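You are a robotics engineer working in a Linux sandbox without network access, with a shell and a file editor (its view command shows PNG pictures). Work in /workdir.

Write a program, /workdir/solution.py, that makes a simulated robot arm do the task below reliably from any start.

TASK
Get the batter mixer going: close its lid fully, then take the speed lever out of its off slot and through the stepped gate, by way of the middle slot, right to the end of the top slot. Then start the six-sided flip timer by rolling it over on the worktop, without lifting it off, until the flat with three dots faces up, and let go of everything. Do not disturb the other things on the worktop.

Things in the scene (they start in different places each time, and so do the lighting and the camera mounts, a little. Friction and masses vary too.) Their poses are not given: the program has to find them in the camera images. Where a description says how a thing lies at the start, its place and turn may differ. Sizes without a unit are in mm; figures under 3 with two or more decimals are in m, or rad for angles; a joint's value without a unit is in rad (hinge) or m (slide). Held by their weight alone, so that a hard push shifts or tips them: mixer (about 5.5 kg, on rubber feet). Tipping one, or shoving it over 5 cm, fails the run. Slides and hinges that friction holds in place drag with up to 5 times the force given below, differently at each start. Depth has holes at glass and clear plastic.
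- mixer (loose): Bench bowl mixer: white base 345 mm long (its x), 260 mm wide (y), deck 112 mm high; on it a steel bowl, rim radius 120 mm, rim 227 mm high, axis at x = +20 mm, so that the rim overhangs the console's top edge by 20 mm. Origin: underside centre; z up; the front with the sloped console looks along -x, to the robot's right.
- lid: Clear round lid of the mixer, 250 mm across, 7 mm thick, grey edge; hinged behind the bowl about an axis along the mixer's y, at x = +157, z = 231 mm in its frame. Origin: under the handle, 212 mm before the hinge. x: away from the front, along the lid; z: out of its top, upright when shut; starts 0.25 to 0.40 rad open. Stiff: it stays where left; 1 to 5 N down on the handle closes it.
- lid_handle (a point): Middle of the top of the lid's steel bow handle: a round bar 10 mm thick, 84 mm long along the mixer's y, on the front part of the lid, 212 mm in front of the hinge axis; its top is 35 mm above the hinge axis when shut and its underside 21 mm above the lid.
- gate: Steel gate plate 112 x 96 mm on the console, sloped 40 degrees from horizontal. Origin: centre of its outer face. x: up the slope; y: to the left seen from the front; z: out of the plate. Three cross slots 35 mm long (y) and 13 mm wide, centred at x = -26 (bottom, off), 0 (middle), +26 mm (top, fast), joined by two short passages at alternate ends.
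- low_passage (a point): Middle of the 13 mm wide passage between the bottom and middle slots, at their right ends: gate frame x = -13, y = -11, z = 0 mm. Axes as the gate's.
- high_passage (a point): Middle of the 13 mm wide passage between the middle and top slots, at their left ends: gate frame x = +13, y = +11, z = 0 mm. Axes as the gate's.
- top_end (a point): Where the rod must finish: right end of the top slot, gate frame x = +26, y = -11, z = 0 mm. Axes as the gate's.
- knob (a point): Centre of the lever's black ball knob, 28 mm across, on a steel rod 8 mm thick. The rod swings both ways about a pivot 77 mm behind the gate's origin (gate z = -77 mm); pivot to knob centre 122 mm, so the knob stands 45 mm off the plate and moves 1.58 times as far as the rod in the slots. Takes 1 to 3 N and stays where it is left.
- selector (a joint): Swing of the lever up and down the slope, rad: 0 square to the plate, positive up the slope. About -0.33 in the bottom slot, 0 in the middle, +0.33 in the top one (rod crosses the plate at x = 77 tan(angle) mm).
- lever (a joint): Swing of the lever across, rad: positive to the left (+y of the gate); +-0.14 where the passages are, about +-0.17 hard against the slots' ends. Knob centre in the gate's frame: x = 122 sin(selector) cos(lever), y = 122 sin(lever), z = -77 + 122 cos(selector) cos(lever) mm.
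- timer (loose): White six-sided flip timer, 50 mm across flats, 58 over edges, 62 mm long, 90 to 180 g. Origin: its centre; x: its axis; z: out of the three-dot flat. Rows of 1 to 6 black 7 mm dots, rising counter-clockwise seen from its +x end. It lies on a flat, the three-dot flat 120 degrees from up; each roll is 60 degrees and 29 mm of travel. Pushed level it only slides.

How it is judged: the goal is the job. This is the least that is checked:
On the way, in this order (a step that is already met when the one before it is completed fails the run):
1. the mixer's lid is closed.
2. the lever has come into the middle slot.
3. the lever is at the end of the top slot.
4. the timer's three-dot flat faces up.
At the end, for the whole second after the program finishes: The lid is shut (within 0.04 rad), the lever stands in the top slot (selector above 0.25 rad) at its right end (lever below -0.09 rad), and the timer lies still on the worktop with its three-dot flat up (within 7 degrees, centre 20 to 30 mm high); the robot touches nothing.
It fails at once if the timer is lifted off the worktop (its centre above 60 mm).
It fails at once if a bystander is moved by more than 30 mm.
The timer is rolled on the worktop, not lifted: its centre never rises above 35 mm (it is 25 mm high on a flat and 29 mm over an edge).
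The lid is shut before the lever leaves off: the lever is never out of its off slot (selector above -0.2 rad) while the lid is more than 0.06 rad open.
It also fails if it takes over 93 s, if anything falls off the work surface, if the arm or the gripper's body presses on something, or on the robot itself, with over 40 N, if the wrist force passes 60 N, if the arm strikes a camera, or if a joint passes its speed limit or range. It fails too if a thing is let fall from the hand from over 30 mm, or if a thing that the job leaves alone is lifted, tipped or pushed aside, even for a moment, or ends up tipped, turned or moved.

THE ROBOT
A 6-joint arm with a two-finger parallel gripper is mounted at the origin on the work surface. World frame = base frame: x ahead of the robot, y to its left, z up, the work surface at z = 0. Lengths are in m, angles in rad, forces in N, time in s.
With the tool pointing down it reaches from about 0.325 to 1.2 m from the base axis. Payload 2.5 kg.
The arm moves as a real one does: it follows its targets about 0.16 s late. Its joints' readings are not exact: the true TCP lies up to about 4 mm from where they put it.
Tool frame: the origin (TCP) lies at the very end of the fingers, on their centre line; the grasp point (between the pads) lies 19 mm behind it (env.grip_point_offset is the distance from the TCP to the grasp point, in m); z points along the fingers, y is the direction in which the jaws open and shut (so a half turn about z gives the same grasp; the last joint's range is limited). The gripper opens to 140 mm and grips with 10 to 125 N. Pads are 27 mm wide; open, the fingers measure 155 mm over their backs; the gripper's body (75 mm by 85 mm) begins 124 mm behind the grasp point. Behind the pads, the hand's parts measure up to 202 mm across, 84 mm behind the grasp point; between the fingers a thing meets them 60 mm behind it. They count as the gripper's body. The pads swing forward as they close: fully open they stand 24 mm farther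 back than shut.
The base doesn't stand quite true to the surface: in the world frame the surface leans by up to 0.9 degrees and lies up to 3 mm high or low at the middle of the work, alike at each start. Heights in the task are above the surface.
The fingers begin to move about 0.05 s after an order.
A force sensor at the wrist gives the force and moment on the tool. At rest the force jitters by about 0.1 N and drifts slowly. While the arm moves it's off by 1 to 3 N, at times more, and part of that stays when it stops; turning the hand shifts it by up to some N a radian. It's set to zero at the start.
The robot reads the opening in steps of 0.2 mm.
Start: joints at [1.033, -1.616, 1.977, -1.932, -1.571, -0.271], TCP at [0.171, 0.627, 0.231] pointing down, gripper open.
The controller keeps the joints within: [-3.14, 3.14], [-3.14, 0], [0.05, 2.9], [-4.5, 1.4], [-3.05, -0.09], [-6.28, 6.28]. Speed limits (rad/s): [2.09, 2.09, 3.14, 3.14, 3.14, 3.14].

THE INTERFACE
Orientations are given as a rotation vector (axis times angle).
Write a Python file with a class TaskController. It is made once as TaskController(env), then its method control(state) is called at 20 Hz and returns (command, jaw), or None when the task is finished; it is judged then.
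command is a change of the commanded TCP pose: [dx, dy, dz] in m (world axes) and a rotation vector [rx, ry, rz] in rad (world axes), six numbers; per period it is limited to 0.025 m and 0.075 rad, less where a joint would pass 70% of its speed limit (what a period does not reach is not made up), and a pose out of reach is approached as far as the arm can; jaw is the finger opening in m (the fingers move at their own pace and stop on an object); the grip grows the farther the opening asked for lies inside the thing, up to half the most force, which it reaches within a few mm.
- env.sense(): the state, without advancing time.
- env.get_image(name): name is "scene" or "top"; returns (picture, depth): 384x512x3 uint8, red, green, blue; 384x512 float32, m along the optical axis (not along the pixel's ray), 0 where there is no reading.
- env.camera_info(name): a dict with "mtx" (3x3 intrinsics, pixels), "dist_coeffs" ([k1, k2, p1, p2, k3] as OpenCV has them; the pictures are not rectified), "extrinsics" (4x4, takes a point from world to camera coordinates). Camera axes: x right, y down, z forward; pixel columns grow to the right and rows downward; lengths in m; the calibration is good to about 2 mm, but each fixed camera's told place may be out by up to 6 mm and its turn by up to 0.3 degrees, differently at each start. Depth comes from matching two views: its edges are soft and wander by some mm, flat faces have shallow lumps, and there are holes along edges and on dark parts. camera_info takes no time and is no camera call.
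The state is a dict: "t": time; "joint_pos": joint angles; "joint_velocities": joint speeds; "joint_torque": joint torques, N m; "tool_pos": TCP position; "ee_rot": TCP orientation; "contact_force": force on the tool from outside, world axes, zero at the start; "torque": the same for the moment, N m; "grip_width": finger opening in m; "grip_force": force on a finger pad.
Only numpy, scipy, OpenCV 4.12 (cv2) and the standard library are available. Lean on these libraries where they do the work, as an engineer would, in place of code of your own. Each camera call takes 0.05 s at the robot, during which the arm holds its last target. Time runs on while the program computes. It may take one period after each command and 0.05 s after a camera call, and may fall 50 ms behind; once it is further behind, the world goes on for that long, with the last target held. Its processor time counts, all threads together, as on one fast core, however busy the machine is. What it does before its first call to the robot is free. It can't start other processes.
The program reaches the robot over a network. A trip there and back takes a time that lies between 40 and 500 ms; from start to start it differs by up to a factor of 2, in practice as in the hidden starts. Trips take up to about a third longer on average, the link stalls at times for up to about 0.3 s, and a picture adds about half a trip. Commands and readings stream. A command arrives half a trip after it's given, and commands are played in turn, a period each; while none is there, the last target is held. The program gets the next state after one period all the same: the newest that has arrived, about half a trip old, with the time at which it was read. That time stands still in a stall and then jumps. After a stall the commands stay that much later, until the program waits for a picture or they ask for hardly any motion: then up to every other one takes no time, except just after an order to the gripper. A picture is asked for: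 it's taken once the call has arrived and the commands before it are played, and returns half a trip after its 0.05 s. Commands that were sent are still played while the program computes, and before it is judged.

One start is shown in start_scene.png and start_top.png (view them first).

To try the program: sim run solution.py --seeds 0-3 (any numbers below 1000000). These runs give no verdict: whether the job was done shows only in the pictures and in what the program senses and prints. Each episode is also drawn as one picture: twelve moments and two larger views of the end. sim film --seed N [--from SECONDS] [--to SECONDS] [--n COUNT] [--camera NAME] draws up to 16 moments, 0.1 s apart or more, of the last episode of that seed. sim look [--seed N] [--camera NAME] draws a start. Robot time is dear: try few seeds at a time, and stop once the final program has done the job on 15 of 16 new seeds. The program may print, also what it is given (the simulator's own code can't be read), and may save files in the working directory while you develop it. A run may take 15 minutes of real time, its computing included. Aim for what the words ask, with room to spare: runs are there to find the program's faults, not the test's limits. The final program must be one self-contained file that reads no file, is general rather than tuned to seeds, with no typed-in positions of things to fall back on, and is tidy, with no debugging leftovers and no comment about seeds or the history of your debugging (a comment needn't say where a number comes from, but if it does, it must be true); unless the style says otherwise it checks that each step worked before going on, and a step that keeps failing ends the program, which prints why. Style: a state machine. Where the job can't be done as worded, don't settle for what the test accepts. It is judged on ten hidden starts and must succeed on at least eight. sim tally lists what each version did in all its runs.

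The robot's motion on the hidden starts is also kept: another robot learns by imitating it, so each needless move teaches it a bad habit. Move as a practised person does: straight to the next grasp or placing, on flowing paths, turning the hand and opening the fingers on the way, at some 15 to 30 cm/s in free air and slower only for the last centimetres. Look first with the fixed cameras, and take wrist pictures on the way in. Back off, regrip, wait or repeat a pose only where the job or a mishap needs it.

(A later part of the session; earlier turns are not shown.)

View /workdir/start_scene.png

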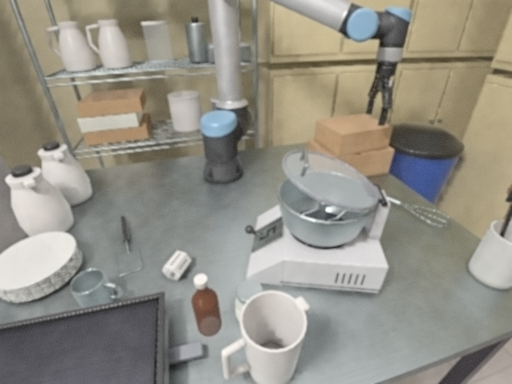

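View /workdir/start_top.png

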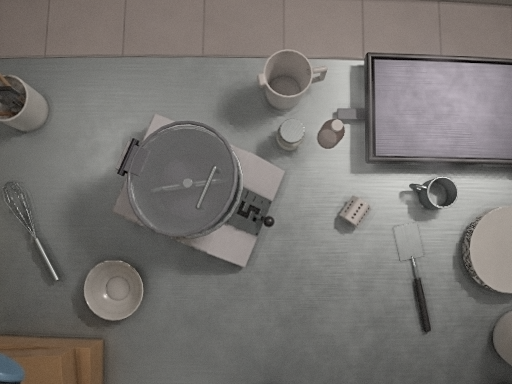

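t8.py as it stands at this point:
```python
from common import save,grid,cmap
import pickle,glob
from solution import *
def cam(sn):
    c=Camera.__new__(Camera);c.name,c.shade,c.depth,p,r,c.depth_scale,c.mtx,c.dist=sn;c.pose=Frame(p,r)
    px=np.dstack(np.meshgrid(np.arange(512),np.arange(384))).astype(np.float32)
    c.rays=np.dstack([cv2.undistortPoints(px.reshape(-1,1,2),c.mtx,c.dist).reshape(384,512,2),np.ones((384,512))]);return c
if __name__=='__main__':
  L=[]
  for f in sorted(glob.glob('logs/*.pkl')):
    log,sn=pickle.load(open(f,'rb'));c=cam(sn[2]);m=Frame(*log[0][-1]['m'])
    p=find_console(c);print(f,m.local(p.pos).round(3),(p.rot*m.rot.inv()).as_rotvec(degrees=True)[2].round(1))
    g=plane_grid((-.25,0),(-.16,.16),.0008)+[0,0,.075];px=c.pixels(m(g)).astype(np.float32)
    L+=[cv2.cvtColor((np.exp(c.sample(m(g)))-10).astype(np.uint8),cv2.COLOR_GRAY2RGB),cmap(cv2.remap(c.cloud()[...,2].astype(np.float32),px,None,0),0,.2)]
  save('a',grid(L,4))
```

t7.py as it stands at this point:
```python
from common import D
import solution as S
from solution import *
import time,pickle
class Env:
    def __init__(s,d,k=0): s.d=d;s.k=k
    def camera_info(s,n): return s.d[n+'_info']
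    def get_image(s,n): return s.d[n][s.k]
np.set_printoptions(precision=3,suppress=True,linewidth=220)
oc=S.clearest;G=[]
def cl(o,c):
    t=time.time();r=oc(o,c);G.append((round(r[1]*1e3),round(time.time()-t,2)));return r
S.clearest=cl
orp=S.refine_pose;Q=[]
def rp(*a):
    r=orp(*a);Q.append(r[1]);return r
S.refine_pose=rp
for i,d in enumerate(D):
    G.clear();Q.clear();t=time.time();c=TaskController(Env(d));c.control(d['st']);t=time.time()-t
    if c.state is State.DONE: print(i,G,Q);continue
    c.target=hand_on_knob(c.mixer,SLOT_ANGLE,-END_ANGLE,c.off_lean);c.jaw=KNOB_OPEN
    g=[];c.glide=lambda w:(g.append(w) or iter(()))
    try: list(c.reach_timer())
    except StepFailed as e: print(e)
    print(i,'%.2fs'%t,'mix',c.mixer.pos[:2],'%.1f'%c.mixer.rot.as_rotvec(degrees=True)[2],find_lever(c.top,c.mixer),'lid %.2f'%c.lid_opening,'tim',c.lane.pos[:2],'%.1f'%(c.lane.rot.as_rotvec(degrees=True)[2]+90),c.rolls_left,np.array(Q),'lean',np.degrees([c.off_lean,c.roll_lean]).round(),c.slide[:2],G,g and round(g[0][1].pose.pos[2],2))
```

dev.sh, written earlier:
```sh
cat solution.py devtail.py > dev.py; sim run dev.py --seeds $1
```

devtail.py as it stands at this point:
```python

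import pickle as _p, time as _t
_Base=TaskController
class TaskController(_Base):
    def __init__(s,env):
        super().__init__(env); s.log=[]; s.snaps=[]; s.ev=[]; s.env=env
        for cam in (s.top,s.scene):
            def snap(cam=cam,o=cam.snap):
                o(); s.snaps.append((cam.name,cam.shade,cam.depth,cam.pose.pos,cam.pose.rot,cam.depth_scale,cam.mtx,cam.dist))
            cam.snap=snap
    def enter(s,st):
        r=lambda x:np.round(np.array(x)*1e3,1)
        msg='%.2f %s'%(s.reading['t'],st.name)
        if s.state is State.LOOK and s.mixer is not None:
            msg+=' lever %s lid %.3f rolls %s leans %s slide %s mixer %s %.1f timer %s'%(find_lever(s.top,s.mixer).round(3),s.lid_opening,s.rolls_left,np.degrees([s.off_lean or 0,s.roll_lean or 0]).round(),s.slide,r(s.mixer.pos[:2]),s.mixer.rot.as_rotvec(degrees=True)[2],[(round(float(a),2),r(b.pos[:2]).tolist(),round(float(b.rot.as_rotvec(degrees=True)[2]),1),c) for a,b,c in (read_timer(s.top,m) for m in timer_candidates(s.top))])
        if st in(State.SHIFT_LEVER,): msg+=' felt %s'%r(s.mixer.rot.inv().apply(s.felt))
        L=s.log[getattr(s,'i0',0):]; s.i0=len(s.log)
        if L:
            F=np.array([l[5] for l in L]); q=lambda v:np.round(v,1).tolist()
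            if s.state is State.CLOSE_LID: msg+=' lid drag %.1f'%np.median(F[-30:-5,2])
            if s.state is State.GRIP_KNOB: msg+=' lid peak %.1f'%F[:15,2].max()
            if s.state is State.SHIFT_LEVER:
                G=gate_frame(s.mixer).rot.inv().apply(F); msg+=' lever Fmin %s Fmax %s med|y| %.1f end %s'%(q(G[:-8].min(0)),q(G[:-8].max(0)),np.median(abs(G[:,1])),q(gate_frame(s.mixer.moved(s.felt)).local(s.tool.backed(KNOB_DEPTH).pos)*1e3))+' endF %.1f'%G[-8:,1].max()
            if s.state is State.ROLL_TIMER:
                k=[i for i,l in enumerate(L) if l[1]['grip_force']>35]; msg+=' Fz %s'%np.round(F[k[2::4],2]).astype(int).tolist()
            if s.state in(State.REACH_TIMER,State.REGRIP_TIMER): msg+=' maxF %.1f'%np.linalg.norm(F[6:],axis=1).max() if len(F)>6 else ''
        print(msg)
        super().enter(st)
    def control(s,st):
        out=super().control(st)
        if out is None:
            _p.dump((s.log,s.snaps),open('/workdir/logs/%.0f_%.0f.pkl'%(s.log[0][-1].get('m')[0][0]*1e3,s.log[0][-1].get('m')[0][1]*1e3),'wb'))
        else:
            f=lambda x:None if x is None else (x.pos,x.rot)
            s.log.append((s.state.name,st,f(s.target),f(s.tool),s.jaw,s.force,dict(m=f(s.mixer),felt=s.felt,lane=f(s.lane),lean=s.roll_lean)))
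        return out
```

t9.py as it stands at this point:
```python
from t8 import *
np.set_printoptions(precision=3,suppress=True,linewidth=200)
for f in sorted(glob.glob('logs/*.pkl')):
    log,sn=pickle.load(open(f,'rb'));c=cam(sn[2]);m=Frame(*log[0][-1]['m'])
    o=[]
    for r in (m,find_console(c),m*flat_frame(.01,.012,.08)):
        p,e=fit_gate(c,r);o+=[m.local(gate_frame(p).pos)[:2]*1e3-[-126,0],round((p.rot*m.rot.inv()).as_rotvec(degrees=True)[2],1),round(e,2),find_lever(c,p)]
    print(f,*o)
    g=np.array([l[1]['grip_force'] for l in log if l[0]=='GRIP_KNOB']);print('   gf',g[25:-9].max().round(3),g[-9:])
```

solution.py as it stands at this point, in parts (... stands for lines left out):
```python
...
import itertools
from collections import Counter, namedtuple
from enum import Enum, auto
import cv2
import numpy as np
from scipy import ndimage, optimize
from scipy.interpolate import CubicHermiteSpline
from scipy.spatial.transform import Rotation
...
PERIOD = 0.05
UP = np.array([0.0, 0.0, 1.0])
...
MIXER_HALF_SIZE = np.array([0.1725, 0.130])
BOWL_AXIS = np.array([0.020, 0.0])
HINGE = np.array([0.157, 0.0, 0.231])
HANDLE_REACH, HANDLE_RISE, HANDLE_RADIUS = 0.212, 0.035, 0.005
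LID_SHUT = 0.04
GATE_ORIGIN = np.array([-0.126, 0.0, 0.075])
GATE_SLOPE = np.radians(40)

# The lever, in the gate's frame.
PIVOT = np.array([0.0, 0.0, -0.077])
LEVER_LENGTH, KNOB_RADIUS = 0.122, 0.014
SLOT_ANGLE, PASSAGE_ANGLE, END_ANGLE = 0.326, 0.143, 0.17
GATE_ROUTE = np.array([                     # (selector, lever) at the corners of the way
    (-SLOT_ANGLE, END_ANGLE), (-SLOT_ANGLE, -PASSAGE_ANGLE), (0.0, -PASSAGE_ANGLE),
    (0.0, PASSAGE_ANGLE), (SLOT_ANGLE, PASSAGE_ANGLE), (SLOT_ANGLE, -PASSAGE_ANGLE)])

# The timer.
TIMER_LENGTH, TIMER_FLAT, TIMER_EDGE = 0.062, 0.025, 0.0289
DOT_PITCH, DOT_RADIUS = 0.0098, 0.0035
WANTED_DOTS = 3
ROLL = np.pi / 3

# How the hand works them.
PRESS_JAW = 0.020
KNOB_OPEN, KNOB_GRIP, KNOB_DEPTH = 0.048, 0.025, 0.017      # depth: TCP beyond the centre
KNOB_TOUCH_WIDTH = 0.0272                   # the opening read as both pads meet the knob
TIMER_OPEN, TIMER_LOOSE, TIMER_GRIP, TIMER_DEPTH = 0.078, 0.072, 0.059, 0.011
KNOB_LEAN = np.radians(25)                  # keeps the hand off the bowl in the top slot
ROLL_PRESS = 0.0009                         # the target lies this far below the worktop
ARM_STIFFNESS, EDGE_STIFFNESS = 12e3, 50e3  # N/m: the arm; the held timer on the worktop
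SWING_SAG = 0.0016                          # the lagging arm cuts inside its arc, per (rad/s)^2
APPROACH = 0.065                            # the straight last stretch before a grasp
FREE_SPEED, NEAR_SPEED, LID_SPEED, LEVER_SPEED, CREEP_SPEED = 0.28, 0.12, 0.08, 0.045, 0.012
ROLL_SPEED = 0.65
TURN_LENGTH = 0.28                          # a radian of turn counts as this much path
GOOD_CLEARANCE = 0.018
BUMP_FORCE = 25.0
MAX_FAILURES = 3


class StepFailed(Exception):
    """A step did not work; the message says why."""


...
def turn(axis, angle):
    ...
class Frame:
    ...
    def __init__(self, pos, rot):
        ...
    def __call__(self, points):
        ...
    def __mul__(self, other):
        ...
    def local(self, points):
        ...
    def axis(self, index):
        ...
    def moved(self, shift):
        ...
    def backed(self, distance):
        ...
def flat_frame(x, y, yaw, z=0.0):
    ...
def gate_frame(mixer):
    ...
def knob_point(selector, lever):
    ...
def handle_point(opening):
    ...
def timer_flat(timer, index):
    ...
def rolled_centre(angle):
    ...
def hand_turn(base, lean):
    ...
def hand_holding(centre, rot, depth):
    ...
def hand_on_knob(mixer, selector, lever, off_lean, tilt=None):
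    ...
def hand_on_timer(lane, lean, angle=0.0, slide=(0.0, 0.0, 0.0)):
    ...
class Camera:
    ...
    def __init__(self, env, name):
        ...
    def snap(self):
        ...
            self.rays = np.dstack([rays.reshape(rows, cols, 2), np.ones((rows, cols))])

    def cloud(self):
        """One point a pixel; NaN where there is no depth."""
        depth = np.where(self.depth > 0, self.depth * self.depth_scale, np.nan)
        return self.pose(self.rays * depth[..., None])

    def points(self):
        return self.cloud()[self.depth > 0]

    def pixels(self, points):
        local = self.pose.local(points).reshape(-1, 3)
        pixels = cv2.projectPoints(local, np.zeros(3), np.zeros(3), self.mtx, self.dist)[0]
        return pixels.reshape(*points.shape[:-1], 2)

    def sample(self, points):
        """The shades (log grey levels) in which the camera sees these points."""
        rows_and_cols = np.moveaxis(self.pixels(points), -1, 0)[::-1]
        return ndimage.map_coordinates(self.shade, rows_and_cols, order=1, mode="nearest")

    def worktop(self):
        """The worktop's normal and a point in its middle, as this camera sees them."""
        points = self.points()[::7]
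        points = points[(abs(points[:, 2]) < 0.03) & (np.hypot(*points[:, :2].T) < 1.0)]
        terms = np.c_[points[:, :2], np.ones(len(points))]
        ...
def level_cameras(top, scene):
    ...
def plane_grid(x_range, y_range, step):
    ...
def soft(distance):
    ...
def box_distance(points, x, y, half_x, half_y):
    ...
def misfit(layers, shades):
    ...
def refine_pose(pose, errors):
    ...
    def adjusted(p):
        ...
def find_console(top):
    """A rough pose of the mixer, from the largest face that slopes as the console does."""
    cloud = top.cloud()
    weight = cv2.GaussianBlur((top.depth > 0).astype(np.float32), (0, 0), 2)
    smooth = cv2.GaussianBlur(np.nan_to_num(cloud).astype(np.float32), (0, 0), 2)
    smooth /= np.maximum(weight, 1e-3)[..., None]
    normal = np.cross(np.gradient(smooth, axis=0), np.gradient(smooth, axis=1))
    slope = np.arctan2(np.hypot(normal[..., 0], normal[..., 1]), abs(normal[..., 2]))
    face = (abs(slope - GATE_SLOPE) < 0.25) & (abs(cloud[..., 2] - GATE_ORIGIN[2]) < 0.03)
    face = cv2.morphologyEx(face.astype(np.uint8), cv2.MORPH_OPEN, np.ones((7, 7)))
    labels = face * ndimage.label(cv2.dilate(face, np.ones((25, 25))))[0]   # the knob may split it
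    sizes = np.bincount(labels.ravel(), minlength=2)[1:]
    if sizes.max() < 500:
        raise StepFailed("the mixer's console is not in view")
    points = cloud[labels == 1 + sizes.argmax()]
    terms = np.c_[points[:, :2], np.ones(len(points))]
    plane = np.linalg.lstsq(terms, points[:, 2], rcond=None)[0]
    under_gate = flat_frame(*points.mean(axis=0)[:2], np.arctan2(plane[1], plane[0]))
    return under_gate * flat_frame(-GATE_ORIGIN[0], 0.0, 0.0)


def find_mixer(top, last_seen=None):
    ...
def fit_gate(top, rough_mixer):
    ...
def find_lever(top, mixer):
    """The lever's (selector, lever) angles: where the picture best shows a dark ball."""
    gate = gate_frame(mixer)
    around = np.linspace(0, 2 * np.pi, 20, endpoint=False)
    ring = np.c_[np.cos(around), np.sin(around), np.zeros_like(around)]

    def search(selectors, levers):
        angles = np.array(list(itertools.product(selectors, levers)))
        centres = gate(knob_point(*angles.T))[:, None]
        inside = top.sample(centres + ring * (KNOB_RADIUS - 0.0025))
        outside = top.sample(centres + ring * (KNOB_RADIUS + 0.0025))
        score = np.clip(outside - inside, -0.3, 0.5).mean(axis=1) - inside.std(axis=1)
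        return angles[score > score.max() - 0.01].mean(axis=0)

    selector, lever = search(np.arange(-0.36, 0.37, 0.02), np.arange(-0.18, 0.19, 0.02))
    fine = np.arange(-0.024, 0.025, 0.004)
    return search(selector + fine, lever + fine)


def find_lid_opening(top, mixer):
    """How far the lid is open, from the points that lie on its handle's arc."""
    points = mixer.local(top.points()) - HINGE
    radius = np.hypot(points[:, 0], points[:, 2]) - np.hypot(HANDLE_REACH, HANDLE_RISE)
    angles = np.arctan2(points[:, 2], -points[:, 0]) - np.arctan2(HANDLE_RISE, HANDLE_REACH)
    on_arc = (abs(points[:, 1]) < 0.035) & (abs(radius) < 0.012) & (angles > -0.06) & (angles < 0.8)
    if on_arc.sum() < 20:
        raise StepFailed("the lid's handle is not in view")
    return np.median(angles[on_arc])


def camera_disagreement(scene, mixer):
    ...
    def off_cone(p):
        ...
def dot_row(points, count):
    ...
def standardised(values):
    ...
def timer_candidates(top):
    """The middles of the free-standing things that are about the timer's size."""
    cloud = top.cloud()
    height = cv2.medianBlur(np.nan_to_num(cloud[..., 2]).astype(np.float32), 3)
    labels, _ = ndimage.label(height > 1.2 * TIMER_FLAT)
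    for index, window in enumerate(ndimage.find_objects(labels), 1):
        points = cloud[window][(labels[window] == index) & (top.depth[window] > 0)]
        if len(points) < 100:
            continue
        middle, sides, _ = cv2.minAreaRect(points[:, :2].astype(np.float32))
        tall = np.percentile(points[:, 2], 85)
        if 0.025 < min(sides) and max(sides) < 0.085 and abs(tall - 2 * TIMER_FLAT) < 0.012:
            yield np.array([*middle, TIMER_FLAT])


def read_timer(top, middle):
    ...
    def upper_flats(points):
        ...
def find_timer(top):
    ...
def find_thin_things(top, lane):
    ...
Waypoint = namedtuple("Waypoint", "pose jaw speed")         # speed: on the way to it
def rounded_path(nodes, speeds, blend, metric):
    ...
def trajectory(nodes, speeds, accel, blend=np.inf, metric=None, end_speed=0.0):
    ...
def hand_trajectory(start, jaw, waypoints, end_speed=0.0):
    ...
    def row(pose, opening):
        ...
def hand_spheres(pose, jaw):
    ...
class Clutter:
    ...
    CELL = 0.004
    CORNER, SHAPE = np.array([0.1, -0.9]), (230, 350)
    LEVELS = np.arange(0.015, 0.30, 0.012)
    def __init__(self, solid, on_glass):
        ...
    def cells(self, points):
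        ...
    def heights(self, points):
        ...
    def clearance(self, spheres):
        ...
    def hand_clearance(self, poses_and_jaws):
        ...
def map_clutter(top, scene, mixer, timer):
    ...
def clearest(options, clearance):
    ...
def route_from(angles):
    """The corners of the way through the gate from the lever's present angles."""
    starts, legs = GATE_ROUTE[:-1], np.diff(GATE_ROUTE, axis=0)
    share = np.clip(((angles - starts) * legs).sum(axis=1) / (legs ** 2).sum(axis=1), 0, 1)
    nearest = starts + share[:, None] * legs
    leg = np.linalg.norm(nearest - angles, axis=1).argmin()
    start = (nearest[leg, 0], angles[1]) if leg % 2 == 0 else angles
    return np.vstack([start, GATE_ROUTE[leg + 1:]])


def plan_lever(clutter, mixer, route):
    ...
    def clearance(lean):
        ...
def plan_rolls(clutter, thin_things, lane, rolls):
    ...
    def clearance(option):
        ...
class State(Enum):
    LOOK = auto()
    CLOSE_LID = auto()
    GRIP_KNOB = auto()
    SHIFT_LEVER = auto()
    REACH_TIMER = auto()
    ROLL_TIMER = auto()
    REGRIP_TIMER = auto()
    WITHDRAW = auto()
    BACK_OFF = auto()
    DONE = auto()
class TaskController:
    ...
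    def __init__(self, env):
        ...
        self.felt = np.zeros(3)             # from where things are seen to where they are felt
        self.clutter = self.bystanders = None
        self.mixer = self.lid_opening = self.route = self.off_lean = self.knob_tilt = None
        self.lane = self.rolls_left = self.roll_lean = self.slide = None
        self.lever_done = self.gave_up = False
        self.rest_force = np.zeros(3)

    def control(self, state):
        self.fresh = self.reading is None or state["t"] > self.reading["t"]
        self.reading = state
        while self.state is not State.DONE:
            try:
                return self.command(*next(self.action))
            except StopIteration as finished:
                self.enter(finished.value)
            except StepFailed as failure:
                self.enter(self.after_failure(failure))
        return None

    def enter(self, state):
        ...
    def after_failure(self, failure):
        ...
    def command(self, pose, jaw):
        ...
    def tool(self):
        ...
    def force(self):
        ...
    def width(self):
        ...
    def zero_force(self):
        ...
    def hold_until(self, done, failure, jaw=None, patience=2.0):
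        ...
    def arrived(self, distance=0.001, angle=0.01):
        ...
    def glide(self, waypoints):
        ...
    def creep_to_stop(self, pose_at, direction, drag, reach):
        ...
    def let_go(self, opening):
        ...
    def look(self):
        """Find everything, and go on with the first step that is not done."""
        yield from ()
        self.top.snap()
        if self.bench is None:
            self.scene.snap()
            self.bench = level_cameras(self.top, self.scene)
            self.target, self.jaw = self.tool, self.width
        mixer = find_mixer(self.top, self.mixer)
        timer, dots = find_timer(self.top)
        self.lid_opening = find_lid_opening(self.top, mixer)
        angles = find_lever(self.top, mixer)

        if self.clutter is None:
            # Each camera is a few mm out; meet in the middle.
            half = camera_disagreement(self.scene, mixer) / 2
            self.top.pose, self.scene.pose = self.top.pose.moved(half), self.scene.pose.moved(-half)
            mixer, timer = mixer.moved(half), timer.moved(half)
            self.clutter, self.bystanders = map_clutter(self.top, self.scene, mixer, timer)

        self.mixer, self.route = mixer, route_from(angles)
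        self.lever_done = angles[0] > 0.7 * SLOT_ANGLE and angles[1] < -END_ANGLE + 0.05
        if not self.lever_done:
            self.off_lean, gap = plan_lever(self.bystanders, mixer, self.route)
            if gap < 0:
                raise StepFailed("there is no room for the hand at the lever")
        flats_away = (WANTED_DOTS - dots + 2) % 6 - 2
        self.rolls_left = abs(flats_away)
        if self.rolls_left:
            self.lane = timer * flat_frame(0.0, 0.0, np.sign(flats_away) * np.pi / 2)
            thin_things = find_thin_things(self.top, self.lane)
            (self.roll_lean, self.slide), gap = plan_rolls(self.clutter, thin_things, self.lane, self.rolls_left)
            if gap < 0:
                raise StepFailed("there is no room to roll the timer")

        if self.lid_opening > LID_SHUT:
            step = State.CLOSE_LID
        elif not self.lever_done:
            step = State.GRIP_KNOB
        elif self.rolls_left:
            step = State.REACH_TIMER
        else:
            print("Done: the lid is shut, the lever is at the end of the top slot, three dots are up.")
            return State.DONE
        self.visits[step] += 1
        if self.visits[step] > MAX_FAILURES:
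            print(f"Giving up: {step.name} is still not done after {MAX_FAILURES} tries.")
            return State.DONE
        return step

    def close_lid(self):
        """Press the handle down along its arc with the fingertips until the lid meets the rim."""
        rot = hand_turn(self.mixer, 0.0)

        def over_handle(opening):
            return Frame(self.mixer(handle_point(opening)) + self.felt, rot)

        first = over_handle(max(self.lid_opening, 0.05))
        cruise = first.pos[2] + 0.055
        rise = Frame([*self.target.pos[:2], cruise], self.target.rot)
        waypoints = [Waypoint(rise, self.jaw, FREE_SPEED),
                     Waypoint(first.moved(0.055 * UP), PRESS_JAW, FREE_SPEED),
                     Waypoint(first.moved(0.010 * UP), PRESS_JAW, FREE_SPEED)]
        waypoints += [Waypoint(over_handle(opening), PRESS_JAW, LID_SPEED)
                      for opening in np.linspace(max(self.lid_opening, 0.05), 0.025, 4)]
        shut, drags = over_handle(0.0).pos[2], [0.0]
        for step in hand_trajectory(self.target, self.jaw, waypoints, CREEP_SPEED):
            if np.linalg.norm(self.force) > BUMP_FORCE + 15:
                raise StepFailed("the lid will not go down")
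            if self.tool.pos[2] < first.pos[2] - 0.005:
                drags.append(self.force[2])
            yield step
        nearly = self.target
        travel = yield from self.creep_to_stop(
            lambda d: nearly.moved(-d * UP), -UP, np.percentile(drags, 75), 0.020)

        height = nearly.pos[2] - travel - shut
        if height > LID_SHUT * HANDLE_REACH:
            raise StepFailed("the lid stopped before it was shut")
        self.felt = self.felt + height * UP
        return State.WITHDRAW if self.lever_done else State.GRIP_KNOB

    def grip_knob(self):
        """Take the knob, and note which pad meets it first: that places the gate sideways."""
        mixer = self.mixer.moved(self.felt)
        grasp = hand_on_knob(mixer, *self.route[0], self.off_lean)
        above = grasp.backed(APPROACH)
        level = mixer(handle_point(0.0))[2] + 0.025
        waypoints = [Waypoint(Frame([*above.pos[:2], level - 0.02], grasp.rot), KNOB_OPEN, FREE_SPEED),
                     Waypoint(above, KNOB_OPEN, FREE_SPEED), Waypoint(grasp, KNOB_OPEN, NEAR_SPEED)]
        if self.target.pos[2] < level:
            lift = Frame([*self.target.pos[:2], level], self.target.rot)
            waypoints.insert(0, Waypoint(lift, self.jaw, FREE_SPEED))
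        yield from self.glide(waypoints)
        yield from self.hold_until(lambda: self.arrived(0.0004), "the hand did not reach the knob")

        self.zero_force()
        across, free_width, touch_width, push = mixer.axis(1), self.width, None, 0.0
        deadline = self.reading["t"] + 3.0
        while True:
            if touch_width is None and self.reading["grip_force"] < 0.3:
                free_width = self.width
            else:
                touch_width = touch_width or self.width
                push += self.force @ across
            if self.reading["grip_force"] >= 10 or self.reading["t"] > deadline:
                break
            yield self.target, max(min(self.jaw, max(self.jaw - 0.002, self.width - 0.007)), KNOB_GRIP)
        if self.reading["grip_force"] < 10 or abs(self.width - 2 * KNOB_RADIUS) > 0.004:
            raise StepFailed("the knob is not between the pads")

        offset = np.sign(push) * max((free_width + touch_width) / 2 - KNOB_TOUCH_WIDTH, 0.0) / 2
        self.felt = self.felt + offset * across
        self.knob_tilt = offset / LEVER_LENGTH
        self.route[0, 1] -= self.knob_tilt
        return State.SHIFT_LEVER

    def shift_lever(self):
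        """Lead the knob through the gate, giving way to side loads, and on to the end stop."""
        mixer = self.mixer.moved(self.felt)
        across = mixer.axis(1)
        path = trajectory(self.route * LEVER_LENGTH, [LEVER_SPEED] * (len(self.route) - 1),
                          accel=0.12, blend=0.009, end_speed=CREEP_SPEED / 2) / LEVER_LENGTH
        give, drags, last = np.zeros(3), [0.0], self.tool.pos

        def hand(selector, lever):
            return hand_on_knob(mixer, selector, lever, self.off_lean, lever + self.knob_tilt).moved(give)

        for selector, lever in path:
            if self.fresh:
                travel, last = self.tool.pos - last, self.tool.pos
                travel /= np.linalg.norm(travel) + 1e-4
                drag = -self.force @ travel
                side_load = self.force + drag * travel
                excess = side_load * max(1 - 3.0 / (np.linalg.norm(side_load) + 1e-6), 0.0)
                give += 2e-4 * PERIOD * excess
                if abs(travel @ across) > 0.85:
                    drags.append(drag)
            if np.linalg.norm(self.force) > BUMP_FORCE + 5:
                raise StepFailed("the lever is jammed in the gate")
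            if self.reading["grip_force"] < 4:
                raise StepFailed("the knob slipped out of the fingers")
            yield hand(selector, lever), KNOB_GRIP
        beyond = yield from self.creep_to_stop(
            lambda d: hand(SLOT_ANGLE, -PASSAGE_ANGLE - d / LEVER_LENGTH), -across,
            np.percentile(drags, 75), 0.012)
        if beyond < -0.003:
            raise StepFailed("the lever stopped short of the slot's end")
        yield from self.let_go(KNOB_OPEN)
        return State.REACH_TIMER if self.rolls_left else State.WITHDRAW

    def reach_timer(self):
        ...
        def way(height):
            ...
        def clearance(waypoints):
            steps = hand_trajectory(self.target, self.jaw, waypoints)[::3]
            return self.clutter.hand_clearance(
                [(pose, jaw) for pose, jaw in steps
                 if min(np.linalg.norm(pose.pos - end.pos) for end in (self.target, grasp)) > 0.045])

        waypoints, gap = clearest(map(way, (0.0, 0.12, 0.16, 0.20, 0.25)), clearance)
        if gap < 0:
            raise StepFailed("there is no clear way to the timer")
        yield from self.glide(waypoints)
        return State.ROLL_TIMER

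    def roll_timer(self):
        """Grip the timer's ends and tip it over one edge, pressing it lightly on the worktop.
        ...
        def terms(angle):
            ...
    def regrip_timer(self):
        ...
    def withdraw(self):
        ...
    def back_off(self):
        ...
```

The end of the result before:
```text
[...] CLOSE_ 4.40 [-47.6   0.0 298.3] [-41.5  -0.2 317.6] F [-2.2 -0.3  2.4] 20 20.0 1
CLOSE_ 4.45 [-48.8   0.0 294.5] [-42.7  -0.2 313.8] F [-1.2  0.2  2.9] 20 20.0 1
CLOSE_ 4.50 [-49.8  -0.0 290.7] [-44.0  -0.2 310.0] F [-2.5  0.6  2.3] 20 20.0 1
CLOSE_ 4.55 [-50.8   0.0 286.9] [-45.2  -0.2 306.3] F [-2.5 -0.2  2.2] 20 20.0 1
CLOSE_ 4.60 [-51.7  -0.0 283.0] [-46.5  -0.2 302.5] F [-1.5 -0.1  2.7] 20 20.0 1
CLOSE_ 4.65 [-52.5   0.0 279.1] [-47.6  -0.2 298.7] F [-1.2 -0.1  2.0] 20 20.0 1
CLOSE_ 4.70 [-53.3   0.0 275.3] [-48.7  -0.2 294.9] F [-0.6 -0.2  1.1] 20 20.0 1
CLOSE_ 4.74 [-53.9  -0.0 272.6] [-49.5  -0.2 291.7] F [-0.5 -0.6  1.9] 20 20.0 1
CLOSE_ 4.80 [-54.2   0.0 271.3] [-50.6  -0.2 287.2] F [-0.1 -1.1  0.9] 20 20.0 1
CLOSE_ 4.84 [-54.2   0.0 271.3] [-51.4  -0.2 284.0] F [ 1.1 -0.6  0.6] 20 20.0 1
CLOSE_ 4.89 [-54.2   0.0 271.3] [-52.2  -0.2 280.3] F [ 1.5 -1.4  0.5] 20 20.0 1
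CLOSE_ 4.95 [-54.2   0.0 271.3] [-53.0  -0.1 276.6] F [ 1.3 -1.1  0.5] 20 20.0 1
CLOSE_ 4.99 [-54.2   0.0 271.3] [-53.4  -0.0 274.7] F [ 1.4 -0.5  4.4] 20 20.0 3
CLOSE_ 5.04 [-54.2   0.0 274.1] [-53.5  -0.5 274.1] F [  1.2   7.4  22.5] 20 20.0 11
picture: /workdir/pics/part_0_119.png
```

```bash
cd /workdir; python3 - <<'E'
s=open('solution.py').read()
def rep(a,b):
    global s
    assert s.count(a)==1,(s.count(a),a)
    s=s.replace(a,b)
rep('''    def points(self):
''','''    def smooth_cloud(self):
        """The cloud blurred a little, which also fills its small holes."""
        weight = cv2.GaussianBlur((self.depth > 0).astype(np.float32), (0, 0), 2)
        total = cv2.GaussianBlur(np.nan_to_num(self.cloud()).astype(np.float32), (0, 0), 2)
        return total / np.maximum(weight, 1e-4)[..., None]

    def points(self):
''')
rep('''    def sample(self, points):
        """The shades (log grey levels) in which the camera sees these points."""
        rows_and_cols = np.moveaxis(self.pixels(points), -1, 0)[::-1]
        return ndimage.map_coordinates(self.shade, rows_and_cols, order=1, mode="nearest")
''','''    def sample(self, points, image=None):
        """An image's values where these points are seen; by default the log grey levels."""
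        rows_and_cols = np.moveaxis(self.pixels(points), -1, 0)[::-1]
        image = self.shade if image is None else image
        return ndimage.map_coordinates(image, rows_and_cols, order=1, mode="nearest")
''')
rep('''    cloud = top.cloud()
    weight = cv2.GaussianBlur((top.depth > 0).astype(np.float32), (0, 0), 2)
    smooth = cv2.GaussianBlur(np.nan_to_num(cloud).astype(np.float32), (0, 0), 2)
    smooth /= np.maximum(weight, 1e-3)[..., None]
''','''    cloud, smooth = top.cloud(), top.smooth_cloud()
''')
rep('''where the picture best shows a dark ball."""
    gate = gate_frame(mixer)
''','''where a dark ball stands off the plate."""
    gate, heights = gate_frame(mixer), top.smooth_cloud()[..., 2]
''')
rep('''        centres = gate(knob_point(*angles.T))[:, None]
        inside = top.sample(centres + ring * (KNOB_RADIUS - 0.0025))
        outside = top.sample(centres + ring * (KNOB_RADIUS + 0.0025))
        score = np.clip(outside - inside, -0.3, 0.5).mean(axis=1) - inside.std(axis=1)
''','''        centres = gate(knob_point(*angles.T))
        inside = top.sample(centres[:, None] + ring * (KNOB_RADIUS - 0.0025))
        outside = top.sample(centres[:, None] + ring * (KNOB_RADIUS + 0.0025))
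        too_low = np.maximum(centres[:, 2] - top.sample(centres, heights), 0.0)
        score = np.clip(outside - inside, -0.3, 0.5).mean(axis=1) - inside.std(axis=1) - 30 * too_low
''')
rep('''GATE_ROUTE = np.array([                     # (selector, lever) at the corners of the way
    (-SLOT_ANGLE, END_ANGLE), (-SLOT_ANGLE, -PASSAGE_ANGLE), (0.0, -PASSAGE_ANGLE),
    (0.0, PASSAGE_ANGLE), (SLOT_ANGLE, PASSAGE_ANGLE), (SLOT_ANGLE, -PASSAGE_ANGLE)])
''','''GATE_ROUTE = np.array([                     # (selector, lever) at the corners of the way
    (-SLOT_ANGLE, END_ANGLE), (-SLOT_ANGLE, -PASSAGE_ANGLE), (0.0, -PASSAGE_ANGLE),
    (0.0, PASSAGE_ANGLE), (SLOT_ANGLE, PASSAGE_ANGLE), (SLOT_ANGLE, -PASSAGE_ANGLE)])
SLOT_PLAY = 0.015
''')
rep('''    start = (nearest[leg, 0], angles[1]) if leg % 2 == 0 else angles
    return np.vstack([start, GATE_ROUTE[leg + 1:]])
''','''    route = np.vstack([angles, GATE_ROUTE[leg + 1:]])
    route[0, 0] = nearest[leg, 0] + np.clip(angles[0] - nearest[leg, 0], -SLOT_PLAY, SLOT_PLAY)
    route[:, 0] += KNOB_CREEP * (route[:, 0] - route[0, 0])
    return route
''')
rep("0.048, 0.025, 0.017 ","0.048, 0.024, 0.017 ")
rep('''TIMER_OPEN, TIMER_LOOSE''','''KNOB_CREEP = 0.02                           # share of the way up that the ball loses in the pads
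TIMER_OPEN, TIMER_LOOSE''')
rep("hand(SLOT_ANGLE, -PASSAGE_ANGLE - d / LEVER_LENGTH)","hand(*self.route[-1] - [0.0, d / LEVER_LENGTH])")
rep("ROLL_PRESS = 0.0009","ROLL_PRESS = 0.0006")
rep("SWING_SAG = 0.0016","SWING_SAG = 0.0009")
rep("first = over_handle(max(self.lid_opening, 0.05))","start = max(self.lid_opening, 2 * LID_SHUT)\n        first = over_handle(start)")
rep("np.linspace(max(self.lid_opening, 0.05), 0.025, 4)","np.linspace(start, LID_SHUT, 4)")
rep("first.moved(0.010 * UP)","first.moved(0.012 * UP)")
rep("np.percentile(drags, 75), 0.020)","np.percentile(drags, 75), 0.024)")
rep('''        if height > LID_SHUT * HANDLE_REACH:
            raise StepFailed("the lid stopped before it was shut")''','''        if height > HEIGHT_DOUBT:
            raise StepFailed("the lid stopped before it was shut")''')
rep("BUMP_FORCE = 25.0\n","HEIGHT_DOUBT = 0.014                        # the most that seen and felt heights may differ\nBUMP_FORCE = 25.0\n")
rep('''        yield from self.glide(waypoints)
        yield from self.hold_until(lambda: self.arrived(0.0004), "the hand did not reach the knob")
''','''        yield from self.glide(waypoints)
        self.top.snap()                     # while the arm settles: the lid must be shut by now
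        if (find_lid_opening(self.top, self.mixer) or 0.0) > LID_SHUT:
            raise StepFailed("the lid is not shut")
        yield from self.hold_until(self.arrived, "the hand did not reach the knob")
''')
rep('''    """How far the lid is open, from the points that lie on its handle's arc."""''','''    """How far the lid is open, from the points on its handle's arc; None if it is hidden."""''')
rep('''    if on_arc.sum() < 20:
        raise StepFailed("the lid's handle is not in view")
    return np.median(angles[on_arc])''','''    return np.median(angles[on_arc]) if on_arc.sum() >= 50 else None''')
rep('''        angles = find_lever(self.top, mixer)
''','''        if self.lid_opening is None:
            raise StepFailed("the lid's handle is not in view")
        angles = find_lever(self.top, mixer)
''')
open('solution.py','w').write(s)
s=open('devtail.py').read()
rep("        super().enter(st)\n","        super().enter(st)\n        if s.log and st in (State.DONE,State.BACK_OFF,State.GRIP_KNOB): s.dump()\n")
rep("        if out is None:\n            _p.dump((s.log,s.snaps),open('/workdir/logs/%.0f_%.0f.pkl'%(s.log[0][-1].get('m')[0][0]*1e3,s.log[0][-1].get('m')[0][1]*1e3),'wb'))\n        else:\n","        if out is not None:\n")
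rep("    def control(","    def dump(s):\n        _p.dump((s.log,s.snaps),open('/workdir/logs/%.0f_%.0f.pkl'%(s.log[0][-1].get('m')[0][0]*1e3,s.log[0][-1].get('m')[0][1]*1e3),'wb'))\n    def control(")
rep("msg+=' felt %s'%r(s.mixer.rot.inv().apply(s.felt))","msg+=' felt %s lidseen %s'%(r(s.mixer.rot.inv().apply(s.felt)),find_lid_opening(s.top,s.mixer))")
open('devtail.py','w').write(s)
E
cat > t10.py <<'E'
from t8 import *
np.set_printoptions(precision=3,suppress=True,linewidth=200)
for f in sorted(glob.glob('logs/*.pkl')):
    log,sn=pickle.load(open(f,'rb'));m=Frame(*log[0][-1]['m']);o=[]
    for k in (0,-1):
        c=cam(sn[k])
        if k==0: 
            e=cam(sn[-1]);c.pose,c.depth_scale=e.pose,e.depth_scale
        p=find_mixer(c,m);a=find_lever(c,p);g=gate_frame(p);H=c.smooth_cloud()[...,2]
        P=g(knob_point(np.full(4,a[0]),a[1]+np.array([0,.05,.1,.16])))
        o+=[a,((c.sample(P,H)-P[:,2])*1e3).round(0)]
    print(f,*o)
E
python3 t10.py; python3 t7.py | cut -c1-70;bash dev.sh 119-119
```

```text
logs/536_187.pkl [-0.318  0.028] [  4.  -3. -30. -66.] [ 0.32 -0.17] [  7.   3. -13. -37.]
logs/581_284.pkl [-0.319  0.083] [ -2.  -7. -25. -50.] [ 0.33  -0.164] [  2.  -1. -16. -38.]
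logs/583_277.pkl [-0.328  0.072] [ 10.   2. -22. -51.] [ 0.316 -0.168] [  4.  -7. -24. -37.]
logs/589_183.pkl [-0.316  0.014] [ -1.  -7. -37. -67.] [ 0.313 -0.166] [  2.  -7. -24. -40.]
logs/622_208.pkl [-0.332  0.036] [  6.  -1. -19. -57.] [ 0.288 -0.18 ] [ -3.  -1. -14. -35.]
logs/630_316.pkl [-0.308  0.012] [ -1.  -4. -23. -53.] [ 0.297 -0.173] [  8.   3. -13. -35.]
logs/634_335.pkl [-0.333  0.021] [  8.   7.  -2. -39.] [ 0.296 -0.178] [ -0.  -2. -15. -35.]
logs/635_272.pkl [-0.339  0.114] [  6.  -1. -22. -52.] [ 0.293 -0.189] [  2.   1.  -9. -30.]
logs/660_206.pkl [-0.317  0.113] [ -1.  -6. -25. -52.] [ 0.314 -0.186] [  1.   1. -13. -35.]
0 1.57s mix [0.58  0.284] 65.1 [-0.314  0.08 ] lid 0.37 tim [ 0.494 -0
1 1.11s mix [0.635 0.272] 89.3 [-0.339  0.114] lid 0.29 tim [ 0.473 -0
2 0.77s mix [0.536 0.187] 66.9 [-0.312  0.025] lid 0.33 tim [ 0.469 -0
3 1.02s mix [0.66  0.207] 67.3 [-0.32   0.114] lid 0.33 tim [ 0.546 -0
4 0.88s mix [0.583 0.277] 80.6 [-0.331  0.073] lid 0.26 tim [ 0.543 -0
5 1.10s mix [0.566 0.342] 74.3 [-0.33   0.051] lid 0.26 tim [ 0.482 -0
6 1.01s mix [0.543 0.267] 82.4 [-0.318  0.092] lid 0.39 tim [ 0.478 -0
7 1.17s mix [0.652 0.283] 70.3 [-0.321  0.009] lid 0.29 tim [ 0.504 -0
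8 0.81s mix [0.59  0.313] 89.4 [-0.324  0.06 ] lid 0.37 tim [ 0.511 -0
9 0.89s mix [0.664 0.262] 89.2 [-0.314  0.116] lid 0.35 tim [ 0.574 -0
10 0.75s mix [0.656 0.185] 61.2 [-0.342  0.088] lid 0.32 tim [ 0.549 -
11 1.67s mix [0.523 0.317] 72.7 [-0.302  0.004] lid 0.27 tim [ 0.51  -
12 1.30s mix [0.622 0.208] 79.8 [-0.332  0.042] lid 0.38 tim [ 0.521 -
13 1.89s mix [0.584 0.25 ] 84.3 [-0.332  0.056] lid 0.32 tim [ 0.541 -
14 2.10s mix [0.634 0.335] 79.5 [-0.334  0.02 ] lid 0.33 tim [ 0.575 -
15 2.33s mix [0.63  0.316] 85.5 [-0.306  0.012] lid 0.28 tim [ 0.589 -
16 1.32s mix [0.603 0.263] 83.7 [-0.338  0.116] lid 0.36 tim [ 0.571 -
17 0.99s mix [0.595 0.187] 81.9 [-0.33   0.048] lid 0.34 tim [ 0.575 -
18 1.32s mix [0.589 0.283] 66.8 [-0.336  0.08 ] lid 0.36 tim [ 0.511 -
19 2.00s mix [0.589 0.183] 78.9 [-0.31   0.014] lid 0.26 tim [ 0.566 -
seed 119: ran (28.47 s, 0.43 s of it while the program computed)
  peaks (forces smoothed over 0.04 s; joint_speed as a share of its limit): {'wrist_N': 25.29, 'joint_speed': 0.41}
  printed:
    0.00 CLOSE_LID lever [-0.34   0.078] lid 0.351 rolls 2 leans [ 25. -30.] slide [-0.03  0.    0.  ] mixer [588.6 282.5] 66.8 timer [(0.93, [511.3, -227.7], -32.6, 5)]
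    6.39 GRIP_KNOB lid drag 1.3
    9.75 SHIFT_LEVER felt [ 0.  -2.7  0.2] lidseen -0.0036014207814114574 lid peak 22.9
    15.20 REACH_TIMER lever Fmin [-4.7, -4.5, -3.3] Fmax [0.9, 4.8, 10.4] med|y| 2.5 end [39.3, -23.0, 37.3] endF 18.6
    18.09 ROLL_TIMER maxF 1.8
    21.70 REGRIP_TIMER Fz [5, 8, 7, 5, 7, 9, 9, 10, 9, 8, 10, 11, 11, 16]
    23.24 ROLL_TIMER maxF 2.3
    26.05 WITHDRAW Fz [4, 6, 8, 11, 11, 9, 8, 8, 9, 11, 12, 13]
    26.85 LOOK
    Done: the lid is shut, the lever is at the end of the top slot, three dots are up.
    26.85 DONE lever [ 0.303 -0.17 ] lid 0.001 rolls 0 leans [ 25. -30.] slide [0. 0. 0.] mixer [588.3 282.6] 67.1 timer [(0.9, [494.8, -251.3], -33.4, 3)]
seed 119 drawn, picture: /workdir/pics/film_32_119.png
1 run
```

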